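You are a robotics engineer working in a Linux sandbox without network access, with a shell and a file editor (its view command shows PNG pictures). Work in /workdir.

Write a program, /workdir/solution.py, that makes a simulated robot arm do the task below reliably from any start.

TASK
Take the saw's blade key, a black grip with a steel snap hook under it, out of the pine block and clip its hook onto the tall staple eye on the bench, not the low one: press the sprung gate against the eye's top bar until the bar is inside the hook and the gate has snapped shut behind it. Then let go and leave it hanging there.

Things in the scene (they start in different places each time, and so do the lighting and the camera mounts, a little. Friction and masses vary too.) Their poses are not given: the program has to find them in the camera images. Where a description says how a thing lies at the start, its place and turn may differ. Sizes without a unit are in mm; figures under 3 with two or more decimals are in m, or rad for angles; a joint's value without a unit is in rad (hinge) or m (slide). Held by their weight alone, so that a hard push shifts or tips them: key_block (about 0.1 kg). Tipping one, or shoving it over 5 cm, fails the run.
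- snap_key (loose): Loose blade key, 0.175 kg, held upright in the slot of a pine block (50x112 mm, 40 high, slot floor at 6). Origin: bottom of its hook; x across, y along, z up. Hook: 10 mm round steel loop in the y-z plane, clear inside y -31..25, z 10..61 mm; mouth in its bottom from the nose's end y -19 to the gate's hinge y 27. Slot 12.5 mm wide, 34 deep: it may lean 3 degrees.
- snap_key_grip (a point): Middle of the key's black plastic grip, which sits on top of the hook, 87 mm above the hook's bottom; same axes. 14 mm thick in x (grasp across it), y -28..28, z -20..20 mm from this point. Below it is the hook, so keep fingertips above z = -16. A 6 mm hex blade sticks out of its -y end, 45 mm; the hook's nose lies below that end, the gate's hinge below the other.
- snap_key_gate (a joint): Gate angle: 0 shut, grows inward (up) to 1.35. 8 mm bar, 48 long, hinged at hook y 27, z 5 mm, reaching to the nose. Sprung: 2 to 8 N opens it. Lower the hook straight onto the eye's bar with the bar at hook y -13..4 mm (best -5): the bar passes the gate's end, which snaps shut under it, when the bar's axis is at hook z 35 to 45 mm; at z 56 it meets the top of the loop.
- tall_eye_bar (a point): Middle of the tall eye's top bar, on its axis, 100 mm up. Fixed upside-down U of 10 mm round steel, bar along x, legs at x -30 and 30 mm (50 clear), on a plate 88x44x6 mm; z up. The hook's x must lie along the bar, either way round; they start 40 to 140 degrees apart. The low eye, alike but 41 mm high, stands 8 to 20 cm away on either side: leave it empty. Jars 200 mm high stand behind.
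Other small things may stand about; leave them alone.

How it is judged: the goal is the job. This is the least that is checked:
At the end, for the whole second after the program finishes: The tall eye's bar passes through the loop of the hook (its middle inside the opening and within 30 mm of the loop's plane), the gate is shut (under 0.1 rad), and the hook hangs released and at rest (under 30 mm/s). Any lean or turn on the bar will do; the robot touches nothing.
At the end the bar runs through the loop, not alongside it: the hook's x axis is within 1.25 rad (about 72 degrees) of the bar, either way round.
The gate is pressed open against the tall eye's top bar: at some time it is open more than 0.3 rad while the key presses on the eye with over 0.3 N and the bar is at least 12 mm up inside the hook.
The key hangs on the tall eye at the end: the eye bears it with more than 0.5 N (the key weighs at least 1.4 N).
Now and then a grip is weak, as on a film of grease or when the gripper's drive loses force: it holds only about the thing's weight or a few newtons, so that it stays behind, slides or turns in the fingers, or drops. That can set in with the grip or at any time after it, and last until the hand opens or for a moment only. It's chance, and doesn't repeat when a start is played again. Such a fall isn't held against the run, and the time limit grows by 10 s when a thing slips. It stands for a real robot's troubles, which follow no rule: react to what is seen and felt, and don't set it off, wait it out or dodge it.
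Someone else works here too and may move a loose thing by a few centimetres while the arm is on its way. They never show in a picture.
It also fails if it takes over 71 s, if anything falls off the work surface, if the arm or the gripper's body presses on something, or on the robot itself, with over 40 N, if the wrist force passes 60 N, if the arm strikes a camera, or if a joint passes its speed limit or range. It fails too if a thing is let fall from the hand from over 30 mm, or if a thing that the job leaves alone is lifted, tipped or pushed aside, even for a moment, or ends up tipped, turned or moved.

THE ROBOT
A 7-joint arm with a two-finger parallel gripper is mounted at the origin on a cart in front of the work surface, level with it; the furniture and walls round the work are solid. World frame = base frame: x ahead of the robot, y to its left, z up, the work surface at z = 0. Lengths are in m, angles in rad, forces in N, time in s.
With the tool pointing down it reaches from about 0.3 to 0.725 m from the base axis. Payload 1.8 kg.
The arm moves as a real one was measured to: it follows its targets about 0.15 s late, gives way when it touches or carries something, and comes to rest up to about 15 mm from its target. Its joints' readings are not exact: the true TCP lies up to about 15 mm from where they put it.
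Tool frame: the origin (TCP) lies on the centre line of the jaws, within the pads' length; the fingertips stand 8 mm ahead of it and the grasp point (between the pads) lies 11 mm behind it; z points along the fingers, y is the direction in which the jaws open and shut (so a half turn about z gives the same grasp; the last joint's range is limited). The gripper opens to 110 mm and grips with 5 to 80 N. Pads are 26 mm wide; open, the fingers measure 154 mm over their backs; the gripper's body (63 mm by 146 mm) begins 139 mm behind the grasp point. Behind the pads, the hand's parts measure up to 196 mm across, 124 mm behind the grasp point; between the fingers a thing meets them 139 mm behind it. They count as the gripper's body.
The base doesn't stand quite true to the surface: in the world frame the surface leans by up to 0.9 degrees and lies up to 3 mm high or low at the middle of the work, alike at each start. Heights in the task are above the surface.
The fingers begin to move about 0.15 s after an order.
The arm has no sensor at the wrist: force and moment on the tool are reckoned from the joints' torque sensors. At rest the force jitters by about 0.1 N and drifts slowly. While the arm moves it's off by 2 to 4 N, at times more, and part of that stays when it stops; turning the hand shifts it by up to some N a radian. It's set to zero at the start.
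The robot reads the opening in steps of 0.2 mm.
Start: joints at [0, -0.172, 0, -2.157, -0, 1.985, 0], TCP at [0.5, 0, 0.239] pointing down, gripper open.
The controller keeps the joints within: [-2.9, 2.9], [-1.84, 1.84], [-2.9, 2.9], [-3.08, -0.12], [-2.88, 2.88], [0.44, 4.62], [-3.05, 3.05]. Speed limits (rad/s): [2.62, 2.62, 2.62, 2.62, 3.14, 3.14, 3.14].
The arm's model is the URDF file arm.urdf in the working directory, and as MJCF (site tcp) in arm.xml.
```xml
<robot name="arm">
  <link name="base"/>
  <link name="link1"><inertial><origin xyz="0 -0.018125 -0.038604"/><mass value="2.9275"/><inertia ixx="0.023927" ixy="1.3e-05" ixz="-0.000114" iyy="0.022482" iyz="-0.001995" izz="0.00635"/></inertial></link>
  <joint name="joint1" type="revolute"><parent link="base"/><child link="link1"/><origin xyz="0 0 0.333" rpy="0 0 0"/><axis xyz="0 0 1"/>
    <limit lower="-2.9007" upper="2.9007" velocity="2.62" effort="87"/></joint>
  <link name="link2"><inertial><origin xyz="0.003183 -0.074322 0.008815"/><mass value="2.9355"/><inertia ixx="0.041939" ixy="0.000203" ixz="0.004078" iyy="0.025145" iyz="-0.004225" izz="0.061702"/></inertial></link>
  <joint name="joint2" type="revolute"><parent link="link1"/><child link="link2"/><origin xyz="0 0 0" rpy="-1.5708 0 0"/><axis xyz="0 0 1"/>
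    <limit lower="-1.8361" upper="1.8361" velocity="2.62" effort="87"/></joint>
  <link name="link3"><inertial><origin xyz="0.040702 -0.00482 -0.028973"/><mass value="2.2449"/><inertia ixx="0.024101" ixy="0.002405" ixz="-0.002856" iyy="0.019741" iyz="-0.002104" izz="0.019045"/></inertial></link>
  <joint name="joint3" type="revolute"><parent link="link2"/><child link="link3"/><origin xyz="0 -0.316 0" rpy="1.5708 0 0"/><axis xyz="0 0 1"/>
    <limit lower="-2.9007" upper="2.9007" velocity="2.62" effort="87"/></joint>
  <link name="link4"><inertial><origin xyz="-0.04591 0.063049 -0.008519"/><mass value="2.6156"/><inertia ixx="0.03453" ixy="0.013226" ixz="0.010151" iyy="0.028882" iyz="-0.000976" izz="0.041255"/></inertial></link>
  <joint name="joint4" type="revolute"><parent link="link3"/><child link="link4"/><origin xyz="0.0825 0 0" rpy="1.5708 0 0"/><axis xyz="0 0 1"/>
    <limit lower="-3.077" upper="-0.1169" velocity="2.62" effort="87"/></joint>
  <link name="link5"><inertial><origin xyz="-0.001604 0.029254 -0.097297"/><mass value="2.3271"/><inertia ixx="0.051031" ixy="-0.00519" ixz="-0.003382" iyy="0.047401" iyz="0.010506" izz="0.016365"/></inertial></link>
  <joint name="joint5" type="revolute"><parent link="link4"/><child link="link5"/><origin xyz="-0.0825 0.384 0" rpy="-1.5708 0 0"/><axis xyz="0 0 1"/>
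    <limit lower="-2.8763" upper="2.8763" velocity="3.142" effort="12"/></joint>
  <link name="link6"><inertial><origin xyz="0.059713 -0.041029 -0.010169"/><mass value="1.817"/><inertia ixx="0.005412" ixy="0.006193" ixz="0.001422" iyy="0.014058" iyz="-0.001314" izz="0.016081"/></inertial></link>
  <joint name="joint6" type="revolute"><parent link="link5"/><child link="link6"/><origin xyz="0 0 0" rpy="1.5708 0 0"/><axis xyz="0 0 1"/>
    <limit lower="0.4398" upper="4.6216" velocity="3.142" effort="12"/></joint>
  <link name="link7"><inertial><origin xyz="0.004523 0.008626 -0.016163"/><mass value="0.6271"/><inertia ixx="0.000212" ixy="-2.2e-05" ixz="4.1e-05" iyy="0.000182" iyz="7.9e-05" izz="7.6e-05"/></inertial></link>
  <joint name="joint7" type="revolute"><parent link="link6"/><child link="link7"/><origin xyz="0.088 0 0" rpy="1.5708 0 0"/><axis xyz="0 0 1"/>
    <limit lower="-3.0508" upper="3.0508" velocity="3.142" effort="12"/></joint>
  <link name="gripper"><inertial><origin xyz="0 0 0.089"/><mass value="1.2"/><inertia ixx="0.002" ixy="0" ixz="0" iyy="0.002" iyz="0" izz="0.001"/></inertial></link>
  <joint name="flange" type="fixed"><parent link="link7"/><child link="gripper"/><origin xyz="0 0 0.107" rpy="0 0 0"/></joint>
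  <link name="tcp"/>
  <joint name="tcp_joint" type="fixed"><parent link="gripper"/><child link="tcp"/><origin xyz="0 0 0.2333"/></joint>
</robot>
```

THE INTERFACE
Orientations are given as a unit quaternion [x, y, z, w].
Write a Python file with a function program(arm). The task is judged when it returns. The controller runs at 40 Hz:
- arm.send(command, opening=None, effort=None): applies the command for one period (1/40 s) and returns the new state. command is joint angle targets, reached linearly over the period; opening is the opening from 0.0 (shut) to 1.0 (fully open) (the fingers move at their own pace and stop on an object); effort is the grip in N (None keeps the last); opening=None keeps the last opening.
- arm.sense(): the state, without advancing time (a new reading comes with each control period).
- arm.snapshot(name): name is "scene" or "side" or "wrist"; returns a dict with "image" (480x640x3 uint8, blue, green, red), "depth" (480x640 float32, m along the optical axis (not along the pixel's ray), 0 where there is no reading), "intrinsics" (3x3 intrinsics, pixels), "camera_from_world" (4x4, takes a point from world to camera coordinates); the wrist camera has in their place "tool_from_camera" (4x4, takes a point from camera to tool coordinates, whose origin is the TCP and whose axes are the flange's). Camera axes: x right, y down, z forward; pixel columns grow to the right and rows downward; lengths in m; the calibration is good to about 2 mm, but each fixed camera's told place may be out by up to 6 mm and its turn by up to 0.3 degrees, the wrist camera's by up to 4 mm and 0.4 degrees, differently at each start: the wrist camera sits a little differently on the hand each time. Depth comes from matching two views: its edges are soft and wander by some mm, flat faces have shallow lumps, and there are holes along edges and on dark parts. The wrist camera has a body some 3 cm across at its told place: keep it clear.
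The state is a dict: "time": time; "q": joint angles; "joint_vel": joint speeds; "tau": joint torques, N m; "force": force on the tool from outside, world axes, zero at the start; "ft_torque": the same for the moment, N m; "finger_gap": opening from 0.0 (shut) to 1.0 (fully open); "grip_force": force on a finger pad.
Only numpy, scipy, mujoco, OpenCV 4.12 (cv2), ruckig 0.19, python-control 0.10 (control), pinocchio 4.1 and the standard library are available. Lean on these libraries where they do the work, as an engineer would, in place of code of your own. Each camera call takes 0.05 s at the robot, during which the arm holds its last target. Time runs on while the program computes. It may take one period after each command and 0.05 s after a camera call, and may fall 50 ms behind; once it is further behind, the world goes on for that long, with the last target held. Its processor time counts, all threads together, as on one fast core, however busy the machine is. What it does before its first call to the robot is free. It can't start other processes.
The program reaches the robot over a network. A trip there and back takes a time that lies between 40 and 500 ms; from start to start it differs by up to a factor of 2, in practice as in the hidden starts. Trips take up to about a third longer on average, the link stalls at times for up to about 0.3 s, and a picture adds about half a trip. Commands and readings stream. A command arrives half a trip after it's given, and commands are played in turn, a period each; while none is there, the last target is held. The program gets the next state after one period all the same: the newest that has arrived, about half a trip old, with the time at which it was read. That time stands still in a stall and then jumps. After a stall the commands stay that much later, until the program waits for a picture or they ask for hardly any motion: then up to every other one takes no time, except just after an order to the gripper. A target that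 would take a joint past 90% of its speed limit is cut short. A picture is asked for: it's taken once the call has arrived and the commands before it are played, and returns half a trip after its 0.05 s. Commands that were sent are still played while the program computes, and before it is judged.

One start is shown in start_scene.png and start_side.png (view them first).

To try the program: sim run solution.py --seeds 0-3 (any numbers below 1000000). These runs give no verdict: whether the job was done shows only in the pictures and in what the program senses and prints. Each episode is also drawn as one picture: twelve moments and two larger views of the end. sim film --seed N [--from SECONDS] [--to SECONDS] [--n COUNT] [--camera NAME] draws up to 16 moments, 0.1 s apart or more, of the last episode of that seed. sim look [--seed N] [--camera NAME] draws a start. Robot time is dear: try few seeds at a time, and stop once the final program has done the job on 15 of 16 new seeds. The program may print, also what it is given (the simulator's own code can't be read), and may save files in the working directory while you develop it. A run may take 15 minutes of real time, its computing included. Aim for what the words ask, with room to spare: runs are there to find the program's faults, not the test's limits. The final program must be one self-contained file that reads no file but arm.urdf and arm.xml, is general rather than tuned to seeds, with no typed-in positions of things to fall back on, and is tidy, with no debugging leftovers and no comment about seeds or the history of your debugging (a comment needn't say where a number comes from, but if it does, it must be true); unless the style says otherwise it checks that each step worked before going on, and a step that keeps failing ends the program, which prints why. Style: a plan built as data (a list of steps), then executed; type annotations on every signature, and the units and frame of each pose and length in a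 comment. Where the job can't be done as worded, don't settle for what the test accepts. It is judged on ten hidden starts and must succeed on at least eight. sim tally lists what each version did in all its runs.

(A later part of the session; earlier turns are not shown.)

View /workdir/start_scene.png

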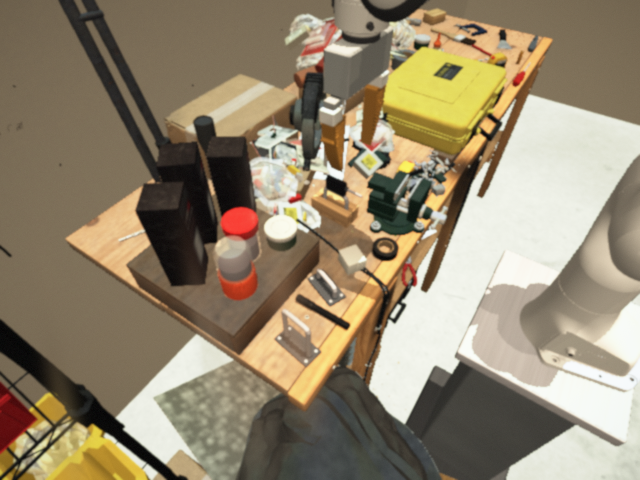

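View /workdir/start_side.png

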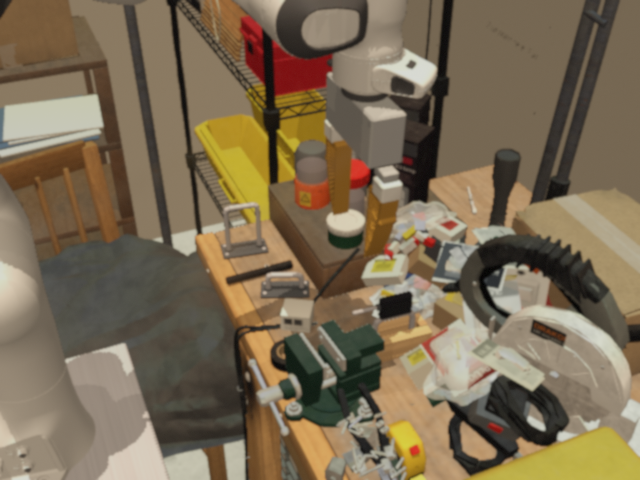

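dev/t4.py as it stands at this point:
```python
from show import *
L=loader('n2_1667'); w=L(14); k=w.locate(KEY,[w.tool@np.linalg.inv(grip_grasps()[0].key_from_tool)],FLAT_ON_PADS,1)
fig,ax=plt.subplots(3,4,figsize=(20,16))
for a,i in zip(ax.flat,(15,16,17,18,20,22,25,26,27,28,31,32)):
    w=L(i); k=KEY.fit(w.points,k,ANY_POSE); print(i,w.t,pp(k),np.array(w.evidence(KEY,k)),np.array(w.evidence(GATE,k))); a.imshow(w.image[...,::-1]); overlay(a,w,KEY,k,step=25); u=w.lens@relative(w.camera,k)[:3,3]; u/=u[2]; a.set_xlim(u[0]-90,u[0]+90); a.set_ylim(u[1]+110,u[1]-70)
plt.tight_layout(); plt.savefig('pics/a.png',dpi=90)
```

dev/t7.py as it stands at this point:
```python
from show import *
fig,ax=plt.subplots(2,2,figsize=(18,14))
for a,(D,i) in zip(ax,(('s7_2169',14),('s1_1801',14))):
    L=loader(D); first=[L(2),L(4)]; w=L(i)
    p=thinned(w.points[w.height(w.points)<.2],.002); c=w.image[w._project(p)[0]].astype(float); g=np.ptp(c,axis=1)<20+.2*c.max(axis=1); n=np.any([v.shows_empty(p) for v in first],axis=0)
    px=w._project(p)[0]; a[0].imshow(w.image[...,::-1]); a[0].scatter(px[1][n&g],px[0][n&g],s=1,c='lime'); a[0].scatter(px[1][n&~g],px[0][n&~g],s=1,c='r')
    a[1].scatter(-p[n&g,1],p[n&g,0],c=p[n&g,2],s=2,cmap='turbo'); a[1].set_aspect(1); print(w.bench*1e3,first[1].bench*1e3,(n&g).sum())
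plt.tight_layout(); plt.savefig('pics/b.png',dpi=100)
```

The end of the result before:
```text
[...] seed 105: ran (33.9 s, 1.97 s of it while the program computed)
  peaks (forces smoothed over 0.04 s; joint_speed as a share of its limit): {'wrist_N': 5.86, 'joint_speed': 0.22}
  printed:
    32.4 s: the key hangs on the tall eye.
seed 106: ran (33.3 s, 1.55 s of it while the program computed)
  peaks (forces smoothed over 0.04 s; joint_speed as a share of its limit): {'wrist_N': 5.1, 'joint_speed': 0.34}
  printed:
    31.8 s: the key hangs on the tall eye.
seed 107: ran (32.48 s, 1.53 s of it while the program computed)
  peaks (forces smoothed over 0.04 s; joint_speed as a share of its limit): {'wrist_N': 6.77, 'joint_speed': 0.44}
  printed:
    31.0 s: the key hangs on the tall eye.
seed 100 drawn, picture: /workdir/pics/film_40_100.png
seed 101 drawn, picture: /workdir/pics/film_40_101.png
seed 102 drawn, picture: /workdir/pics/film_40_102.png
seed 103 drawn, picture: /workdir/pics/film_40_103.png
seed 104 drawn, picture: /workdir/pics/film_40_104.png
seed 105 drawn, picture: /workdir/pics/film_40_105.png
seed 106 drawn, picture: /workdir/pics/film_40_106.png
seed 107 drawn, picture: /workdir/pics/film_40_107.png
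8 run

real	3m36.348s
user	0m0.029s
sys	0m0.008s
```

```bash
cd /workdir; sim run solution.py --seeds 108-115 | grep -v drawn; python - <<'E'
import cv2,glob,numpy as np
fs=[sorted(glob.glob(f'pics/film_*_{s}.png'))[-1] for s in range(100,116)]
I=[cv2.imread(f) for f in fs]
def lab(im,s): im=im.copy(); cv2.putText(im,str(s),(5,22),0,.7,(0,255,255),2); return im
W=[lab(cv2.resize(i[745:1005,140:460],(480,390)),100+n) for n,i in enumerate(I)]
cv2.imwrite('pics/a.png',np.vstack([np.hstack(W[i:i+4]) for i in range(0,16,4)]))
W=[lab(cv2.resize(i[800:1030,750:1033],(480,390)),100+n) for n,i in enumerate(I)]
cv2.imwrite('pics/b.png',np.vstack([np.hstack(W[i:i+4]) for i in range(0,16,4)]))
E
```

View /workdir/pics/a.png

View /workdir/pics/b.png

```text
seed 108: ran (33.93 s, 1.77 s of it while the program computed)
  peaks (forces smoothed over 0.04 s; joint_speed as a share of its limit): {'wrist_N': 5.26, 'joint_speed': 0.44}
  printed:
    32.4 s: the key hangs on the tall eye.
seed 109: ran (33.19 s, 1.92 s of it while the program computed)
  peaks (forces smoothed over 0.04 s; joint_speed as a share of its limit): {'wrist_N': 6.69, 'joint_speed': 0.42}
  printed:
    31.7 s: the key hangs on the tall eye.
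seed 110: ran (33.37 s, 1.44 s of it while the program computed)
  peaks (forces smoothed over 0.04 s; joint_speed as a share of its limit): {'wrist_N': 3.55, 'joint_speed': 0.44}
  printed:
    31.9 s: the key hangs on the tall eye.
seed 111: ran (42.63 s, 2.76 s of it while the program computed)
  peaks (forces smoothed over 0.04 s; joint_speed as a share of its limit): {'wrist_N': 6.89, 'joint_speed': 0.22}
  printed:
    13.0 s, lift: the key fell out of the hand
      nothing to put back: the hand is empty
    41.2 s: the key hangs on the tall eye.
seed 112: ran (26.5 s, 1.54 s of it while the program computed)
  peaks (forces smoothed over 0.04 s; joint_speed as a share of its limit): {'wrist_N': 5.93, 'joint_speed': 0.38}
  printed:
    25.0 s: the key hangs on the tall eye.
seed 113: ran (32.11 s, 1.43 s of it while the program computed)
  peaks (forces smoothed over 0.04 s; joint_speed as a share of its limit): {'wrist_N': 5.61, 'joint_speed': 0.22}
  printed:
    30.7 s: the key hangs on the tall eye.
seed 114: ran (32.04 s, 2.12 s of it while the program computed)
  peaks (forces smoothed over 0.04 s; joint_speed as a share of its limit): {'wrist_N': 3.64, 'joint_speed': 0.44}
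  printed:
    30.6 s: the key hangs on the tall eye.
seed 115: ran (31.46 s, 1.96 s of it while the program computed)
  peaks (forces smoothed over 0.04 s; joint_speed as a share of its limit): {'wrist_N': 4.12, 'joint_speed': 0.44}
  printed:
    30.0 s: the key hangs on the tall eye.
8 run
```

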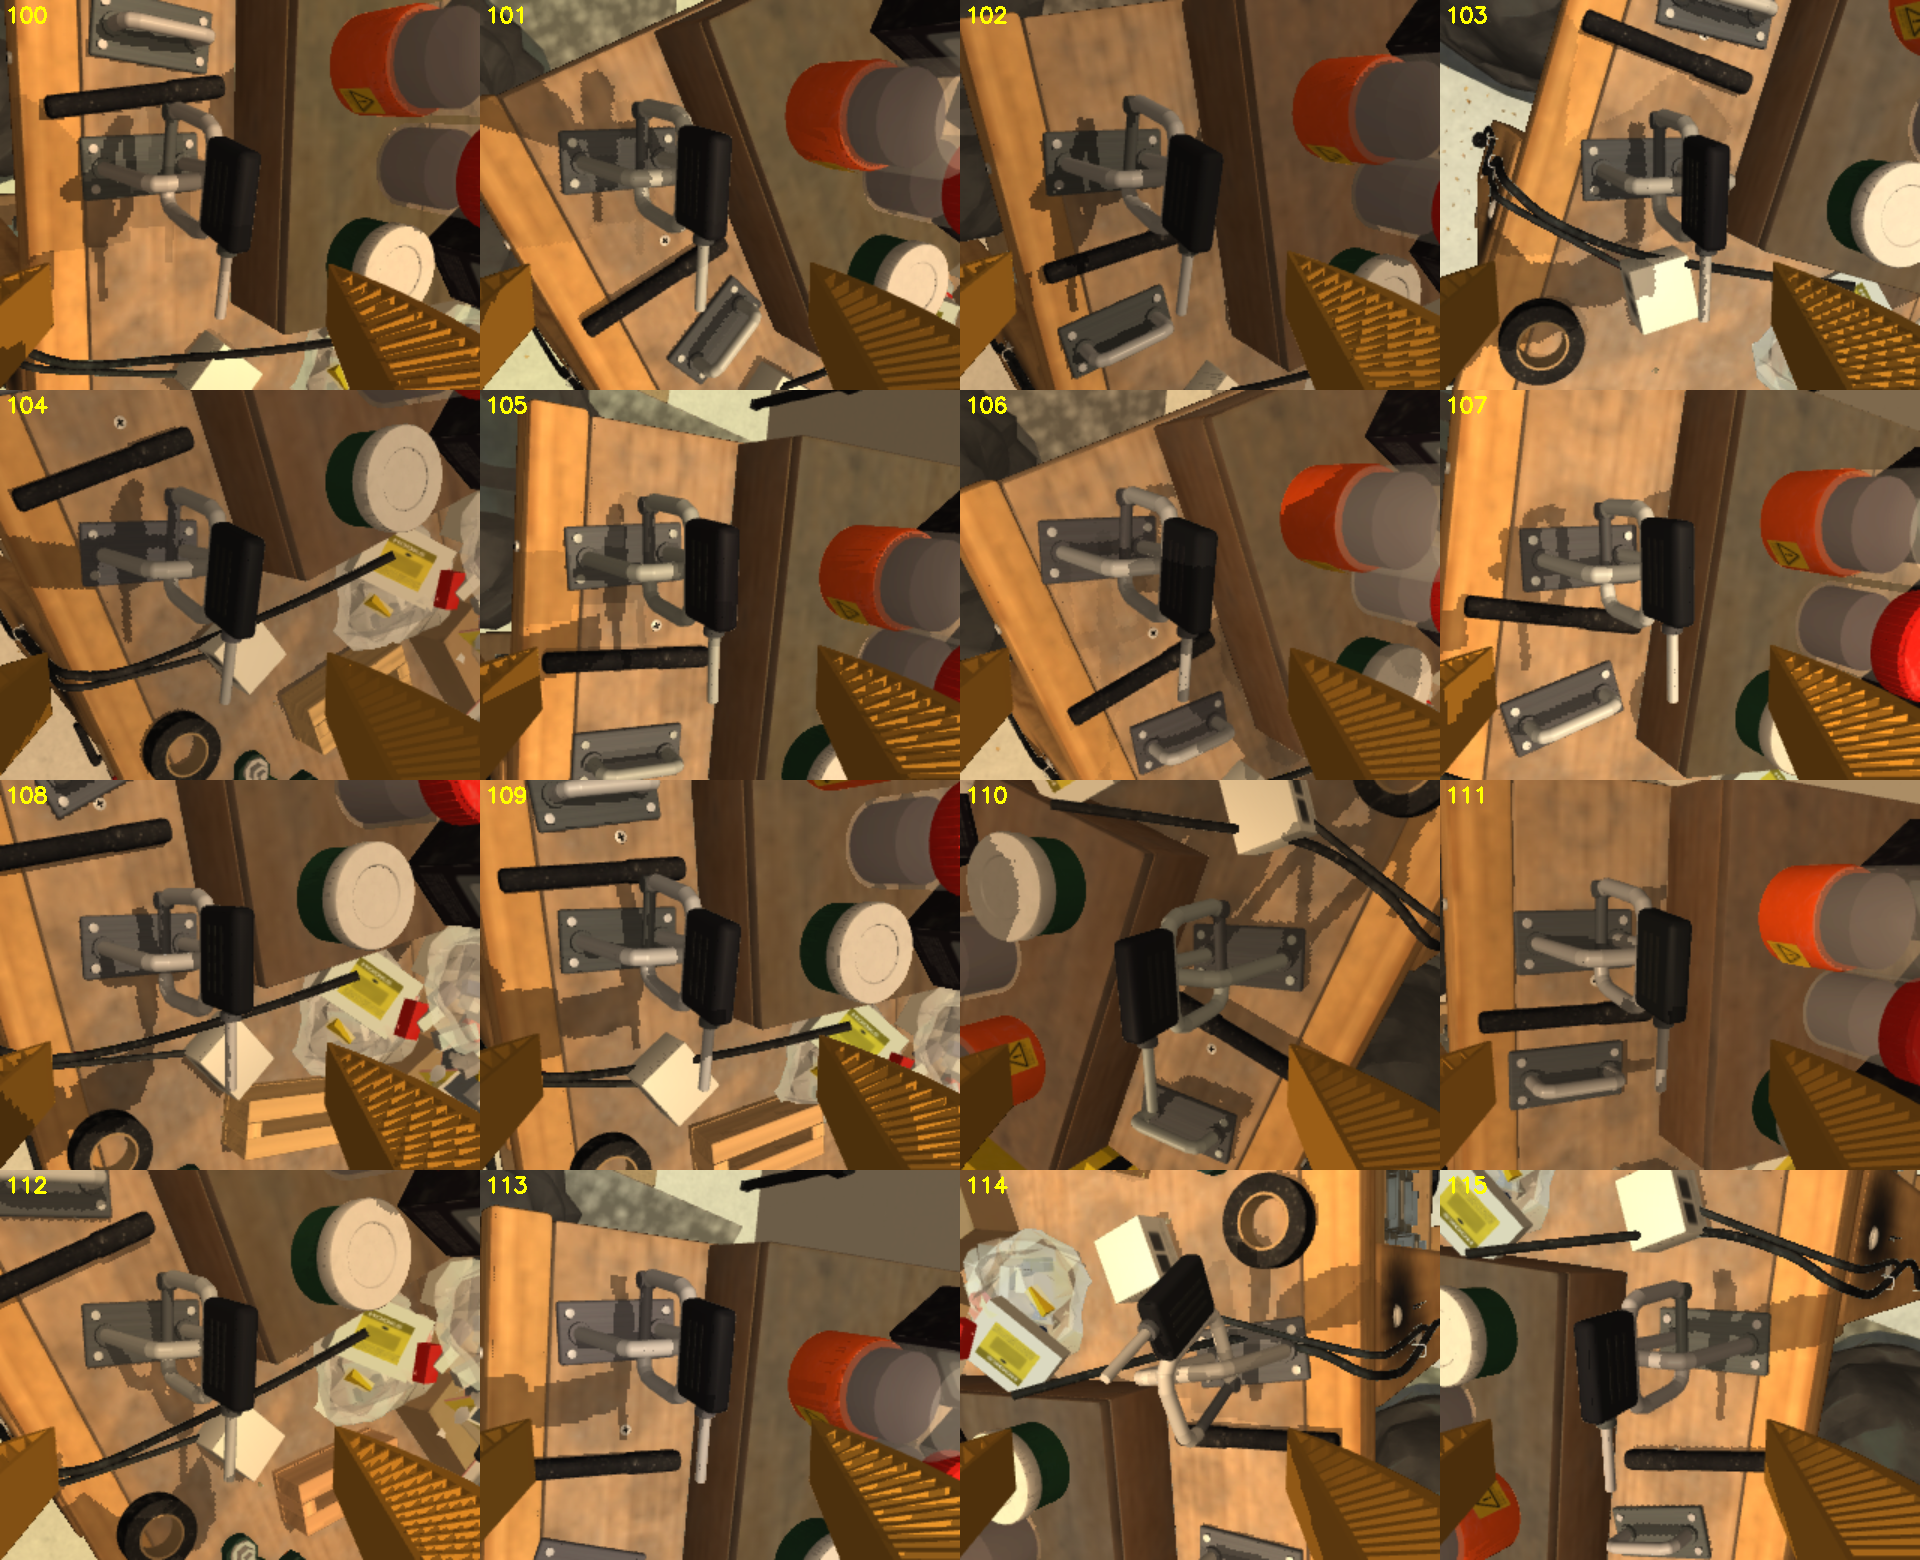

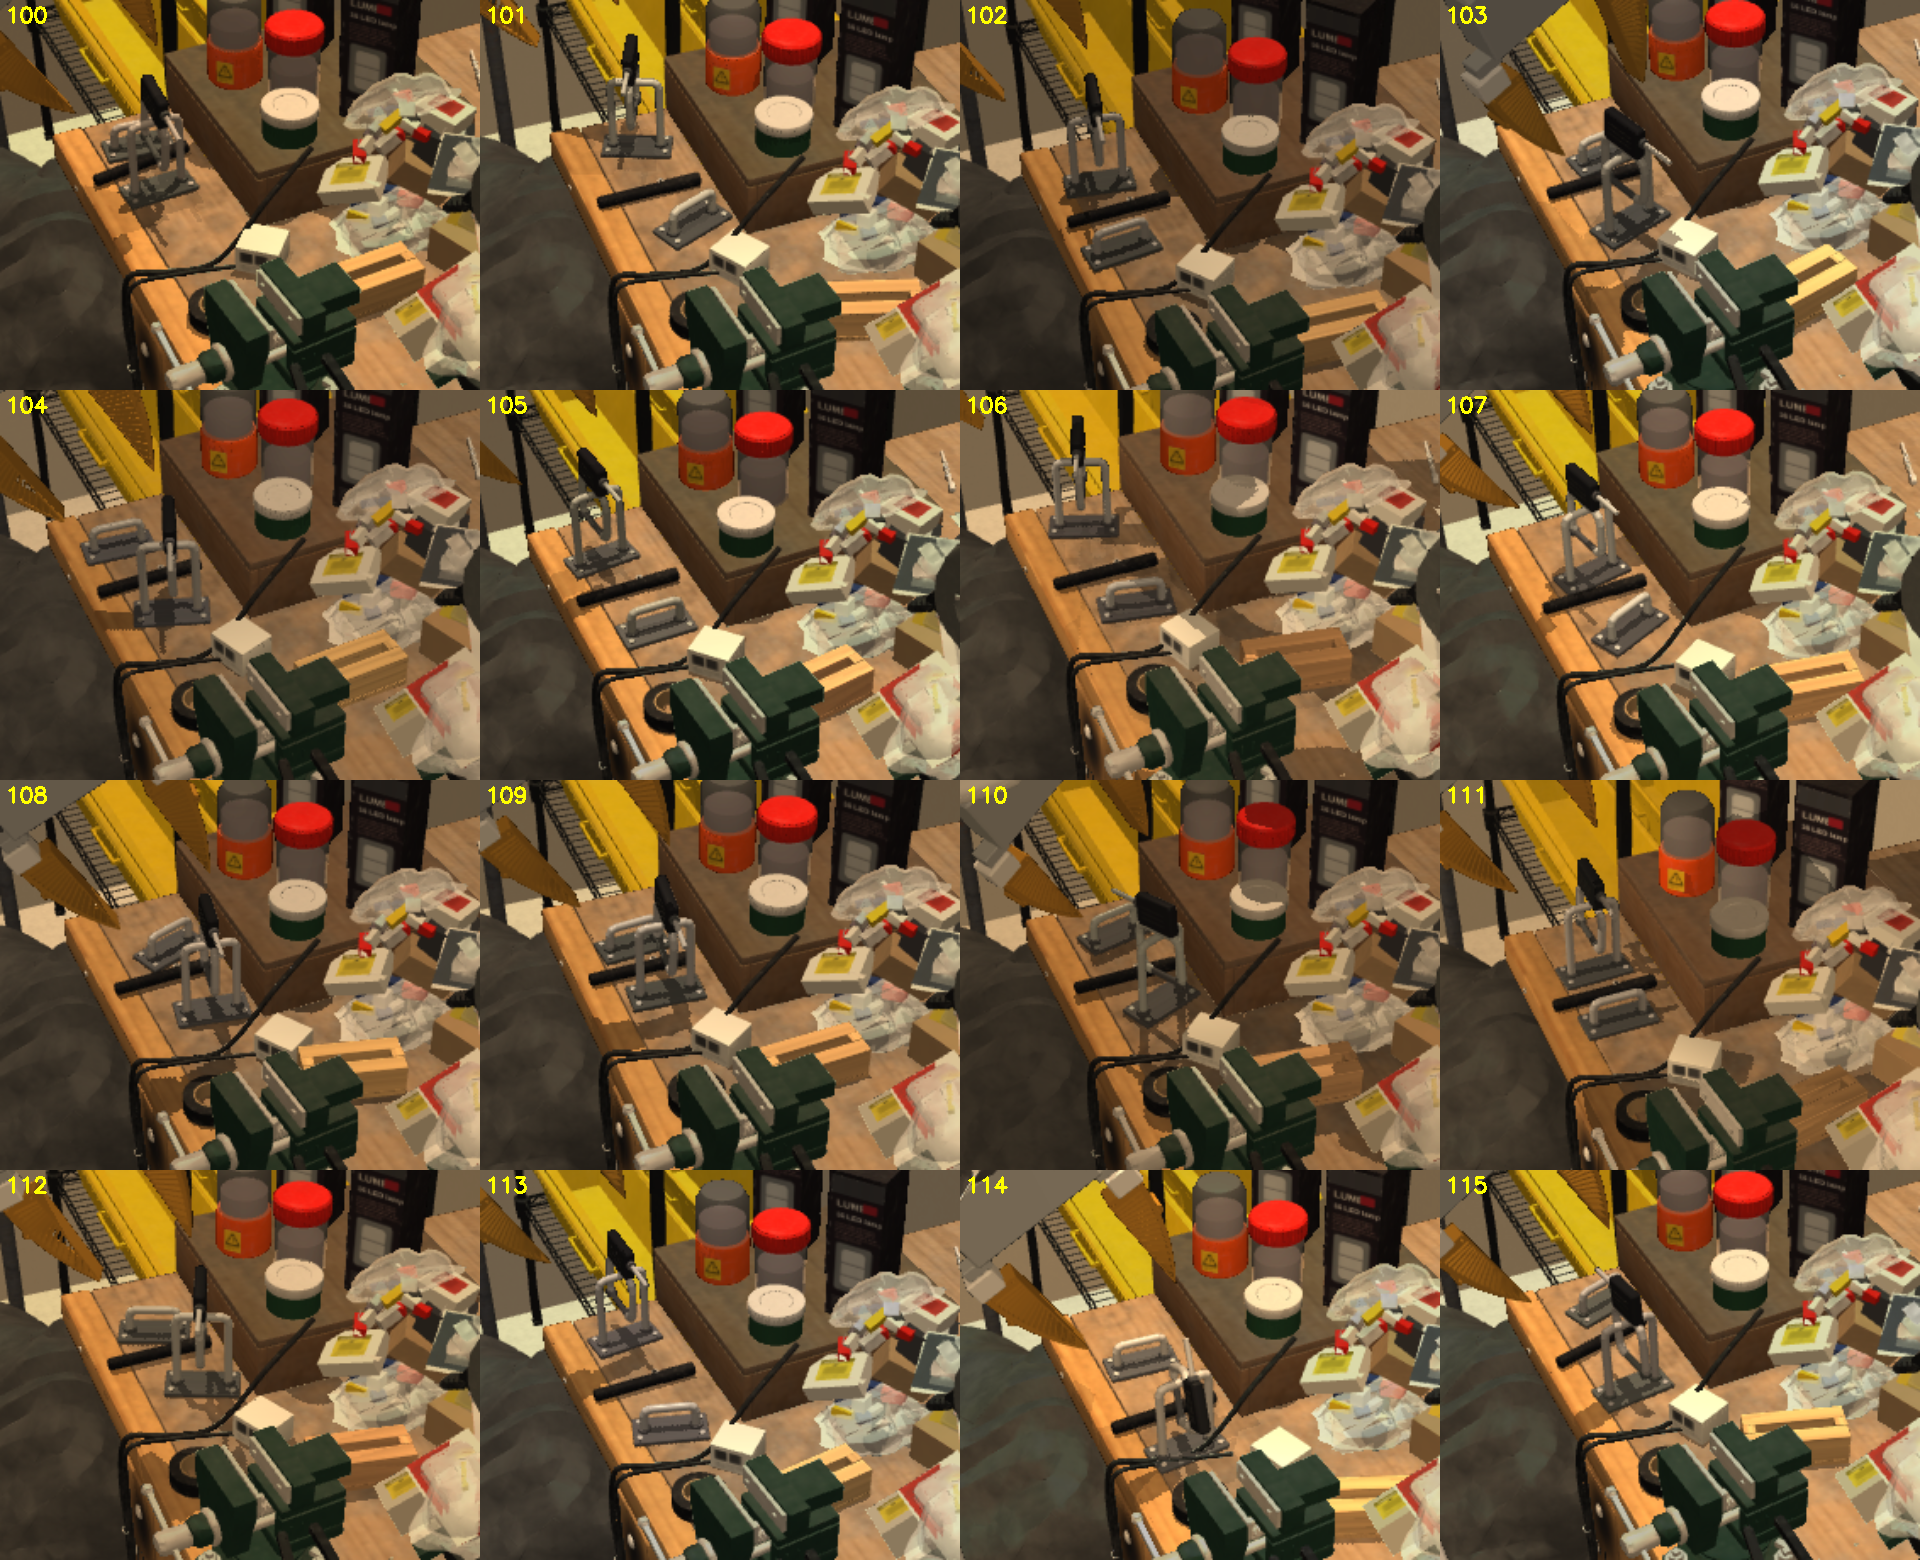

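```bash
cd /workdir; sim film --seed 114 --from 0 --to 32 --n 2 --camera side; sim film --seed 114 --from 30.4 --to 32 --n 6 --camera wrist; sim film --seed 111 --from 10 --to 18 --n 6 --camera wrist; python - <<'E'
import cv2,glob,numpy as np,os
fs=sorted(glob.glob('pics/part_*_11[14].png'),key=os.path.getmtime); I=[cv2.imread(f) for f in fs]; print(fs,[i.shape for i in I])
cv2.imwrite('pics/a.png',np.vstack([cv2.resize(i,(1400,int(i.shape[0]*1400/i.shape[1]))) for i in I]))
E
sim tally solution.py | tail -8; sha1sum solution.py; grep -n -i "seed\|debug" solution.py; python - <<'E'
import ast
t=ast.parse(open('/workdir/solution.py').read())
print([f.name for f in ast.walk(t) if isinstance(f,ast.FunctionDef) and (f.returns is None or any(a.annotation is None and a.arg!='self' for a in f.args.args))])
E
```

View /workdir/pics/a.png

```text
picture: /workdir/pics/part_2_114.png
picture: /workdir/pics/part_3_114.png
picture: /workdir/pics/part_4_111.png
['pics/part_2_114.png', 'pics/part_3_114.png', 'pics/part_4_111.png'] [(450, 1200, 3), (600, 1200, 3), (600, 1200, 3)]
version 15, dev/h_s7.py: 1 runs, on seeds 14; peak wrist force 3 N, highest fall 36 mm, largest shift of a thing to be left alone 38 mm
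version 16, dev/h_l2.py: 1 runs, on seeds 14; peak wrist force 6 N, highest fall 0 mm, largest shift of a thing to be left alone 1 mm
version 17, dev/h_l1.py: 1 runs, on seeds 12; peak wrist force 20 N, highest fall 1 mm, largest shift of a thing to be left alone 2 mm
version 18, dev/h_l1.py: 1 runs, on seeds 12; peak wrist force 8 N, highest fall 2 mm, largest shift of a thing to be left alone 2 mm
version 19, dev/h_m3.py: 1 runs, on seeds 18; peak wrist force 4 N, highest fall 0 mm, largest shift of a thing to be left alone 0 mm
version 20, dev/h_m2.py: 1 runs, on seeds 23; peak wrist force 5 N, highest fall 0 mm, largest shift of a thing to be left alone 0 mm
version 21, dev/h_m1.py: 1 runs, on seeds 22; peak wrist force 5 N, highest fall 0 mm, largest shift of a thing to be left alone 5 mm
version 22, solution.py as it stands: 16 runs, on seeds 100-115; peak wrist force 8 N, highest fall 0 mm, largest shift of a thing to be left alone 4 mm
8d15f5732ba3804f0b7158491b5c450dacf9adb6  solution.py
417:            seed = np.array([np.arctan2(goal[1, 3], goal[0, 3]), 0, 0, -2.2, 0, 2.2, wrist])
419:                lambda q: np.concatenate([-weights * difference(goal, self.tool(q)), upright @ q]), seed,
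[]
```

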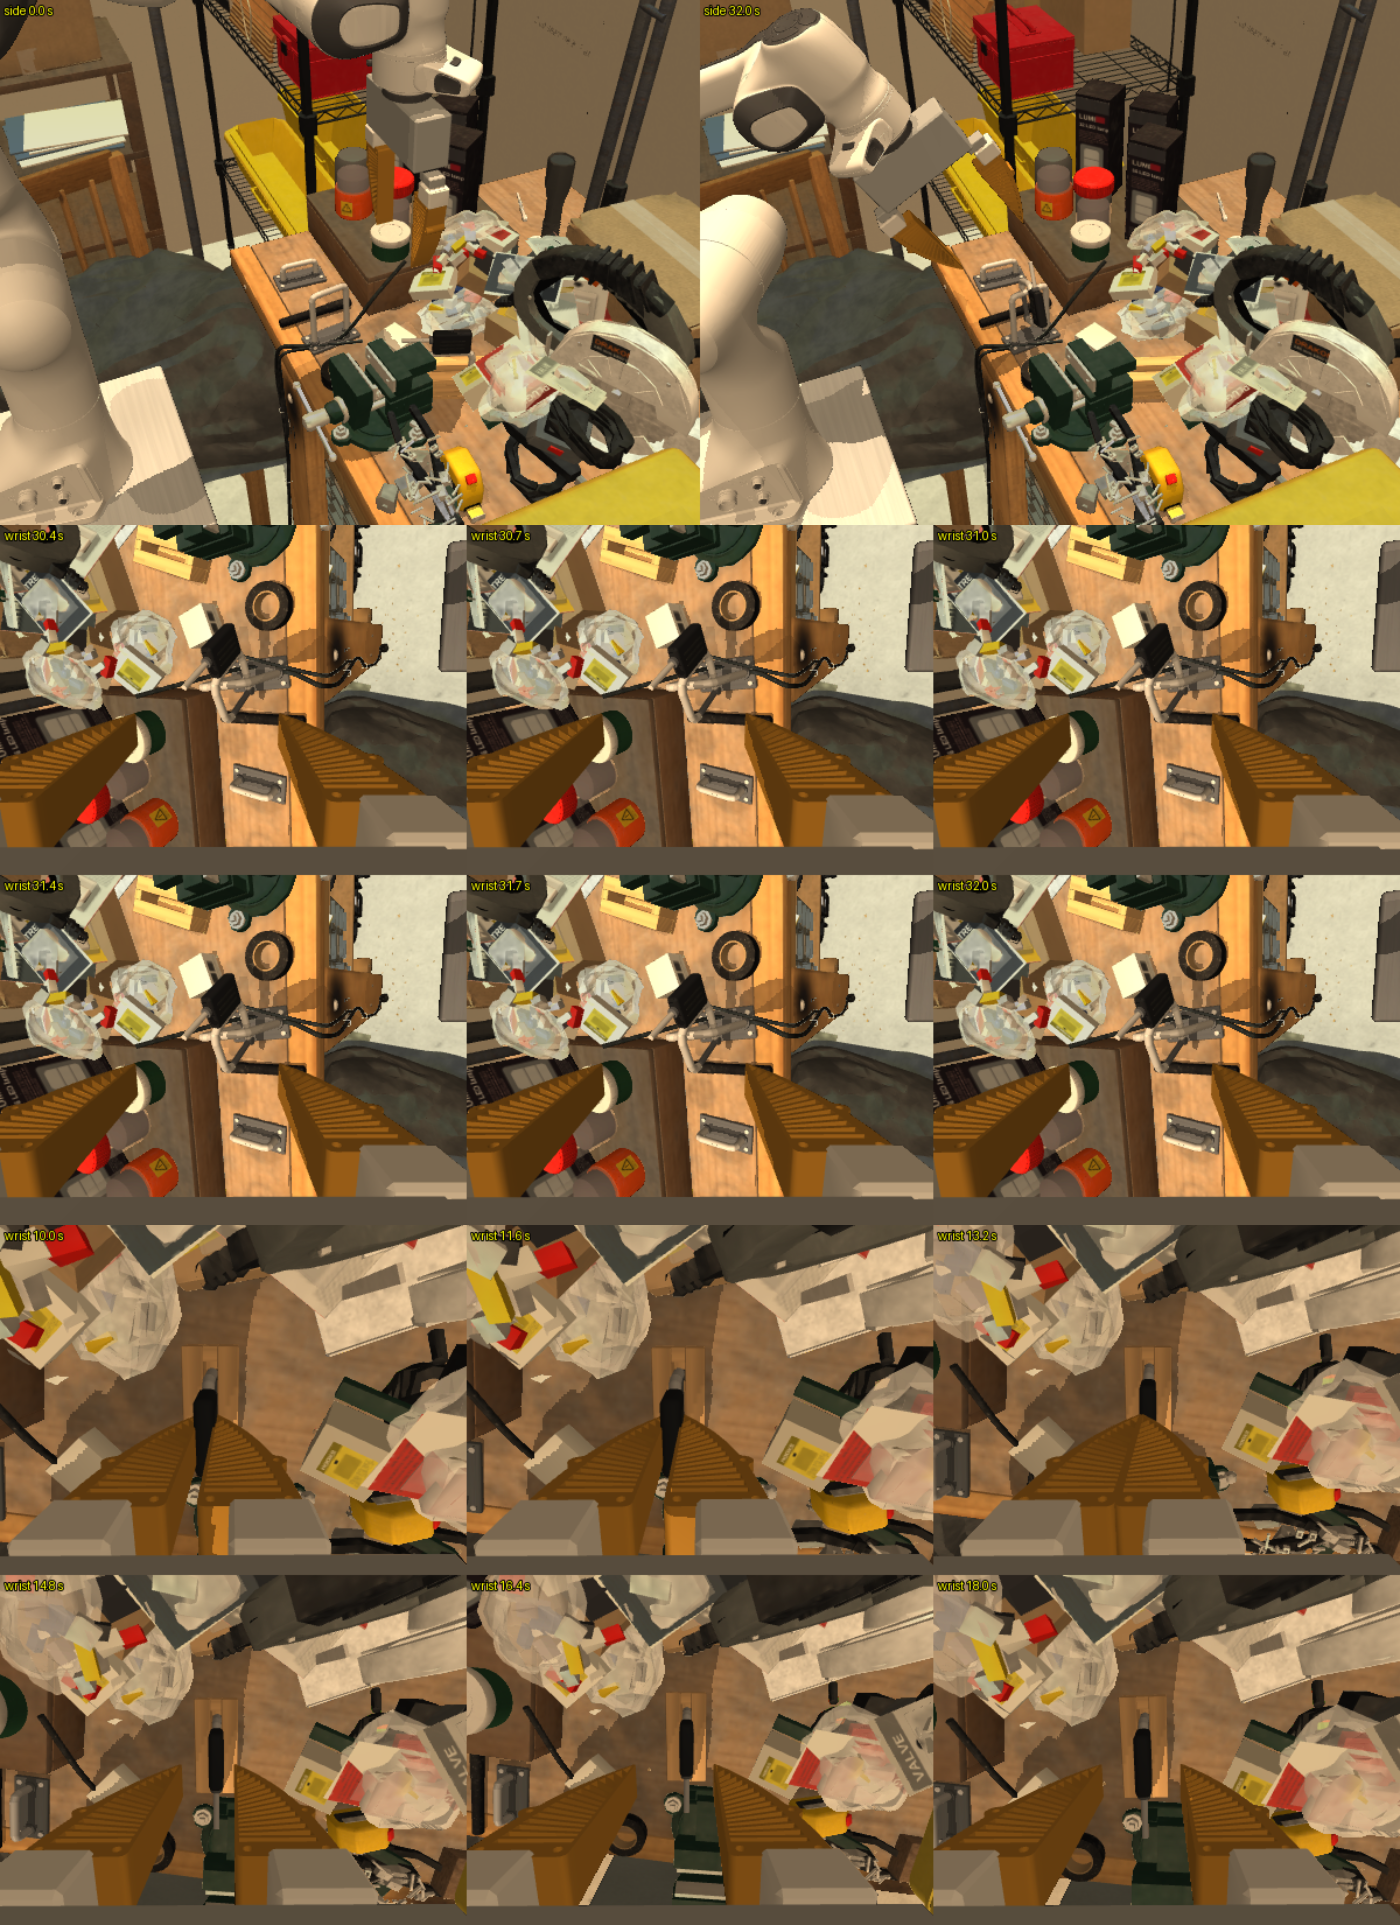

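```bash
cd /workdir; sim tally | cut -c1-190; rm -rf data dev/h_*.py dev/o? __pycache__ dev/__pycache__; ls
```

```text
versions 1-10: 21 runs
version 11, dev/h_s5.py: 1 runs, on seeds 12; peak wrist force 3 N, highest fall 54 mm, largest shift of a thing to be left alone 4 mm
version 12, dev/h_s7.py: 1 runs, on seeds 21; peak wrist force 6 N, highest fall 0 mm, largest shift of a thing to be left alone 3 mm
version 13, dev/h_s5.py: 1 runs, on seeds 12; peak wrist force 3 N, highest fall 50 mm, largest shift of a thing to be left alone 2 mm
version 14, dev/h_s6.py: 1 runs, on seeds 16; peak wrist force 3 N, highest fall 548 mm, largest shift of a thing to be left alone 0 mm
version 15, dev/h_s7.py: 1 runs, on seeds 14; peak wrist force 3 N, highest fall 36 mm, largest shift of a thing to be left alone 38 mm
version 16, dev/h_l2.py: 1 runs, on seeds 14; peak wrist force 6 N, highest fall 0 mm, largest shift of a thing to be left alone 1 mm
version 17, dev/h_l1.py: 1 runs, on seeds 12; peak wrist force 20 N, highest fall 1 mm, largest shift of a thing to be left alone 2 mm
version 18, dev/h_l1.py: 1 runs, on seeds 12; peak wrist force 8 N, highest fall 2 mm, largest shift of a thing to be left alone 2 mm
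version 19, dev/h_m3.py: 1 runs, on seeds 18; peak wrist force 4 N, highest fall 0 mm, largest shift of a thing to be left alone 0 mm
version 20, dev/h_m2.py: 1 runs, on seeds 23; peak wrist force 5 N, highest fall 0 mm, largest shift of a thing to be left alone 0 mm
version 21, dev/h_m1.py: 1 runs, on seeds 22; peak wrist force 5 N, highest fall 0 mm, largest shift of a thing to be left alone 5 mm
version 22, solution.py as it stands: 16 runs, on seeds 100-115; peak wrist force 8 N, highest fall 0 mm, largest shift of a thing to be left alone 4 mm
arm.urdf
arm.xml
dev
pics
solution.py
start_scene.png
start_side.png
```

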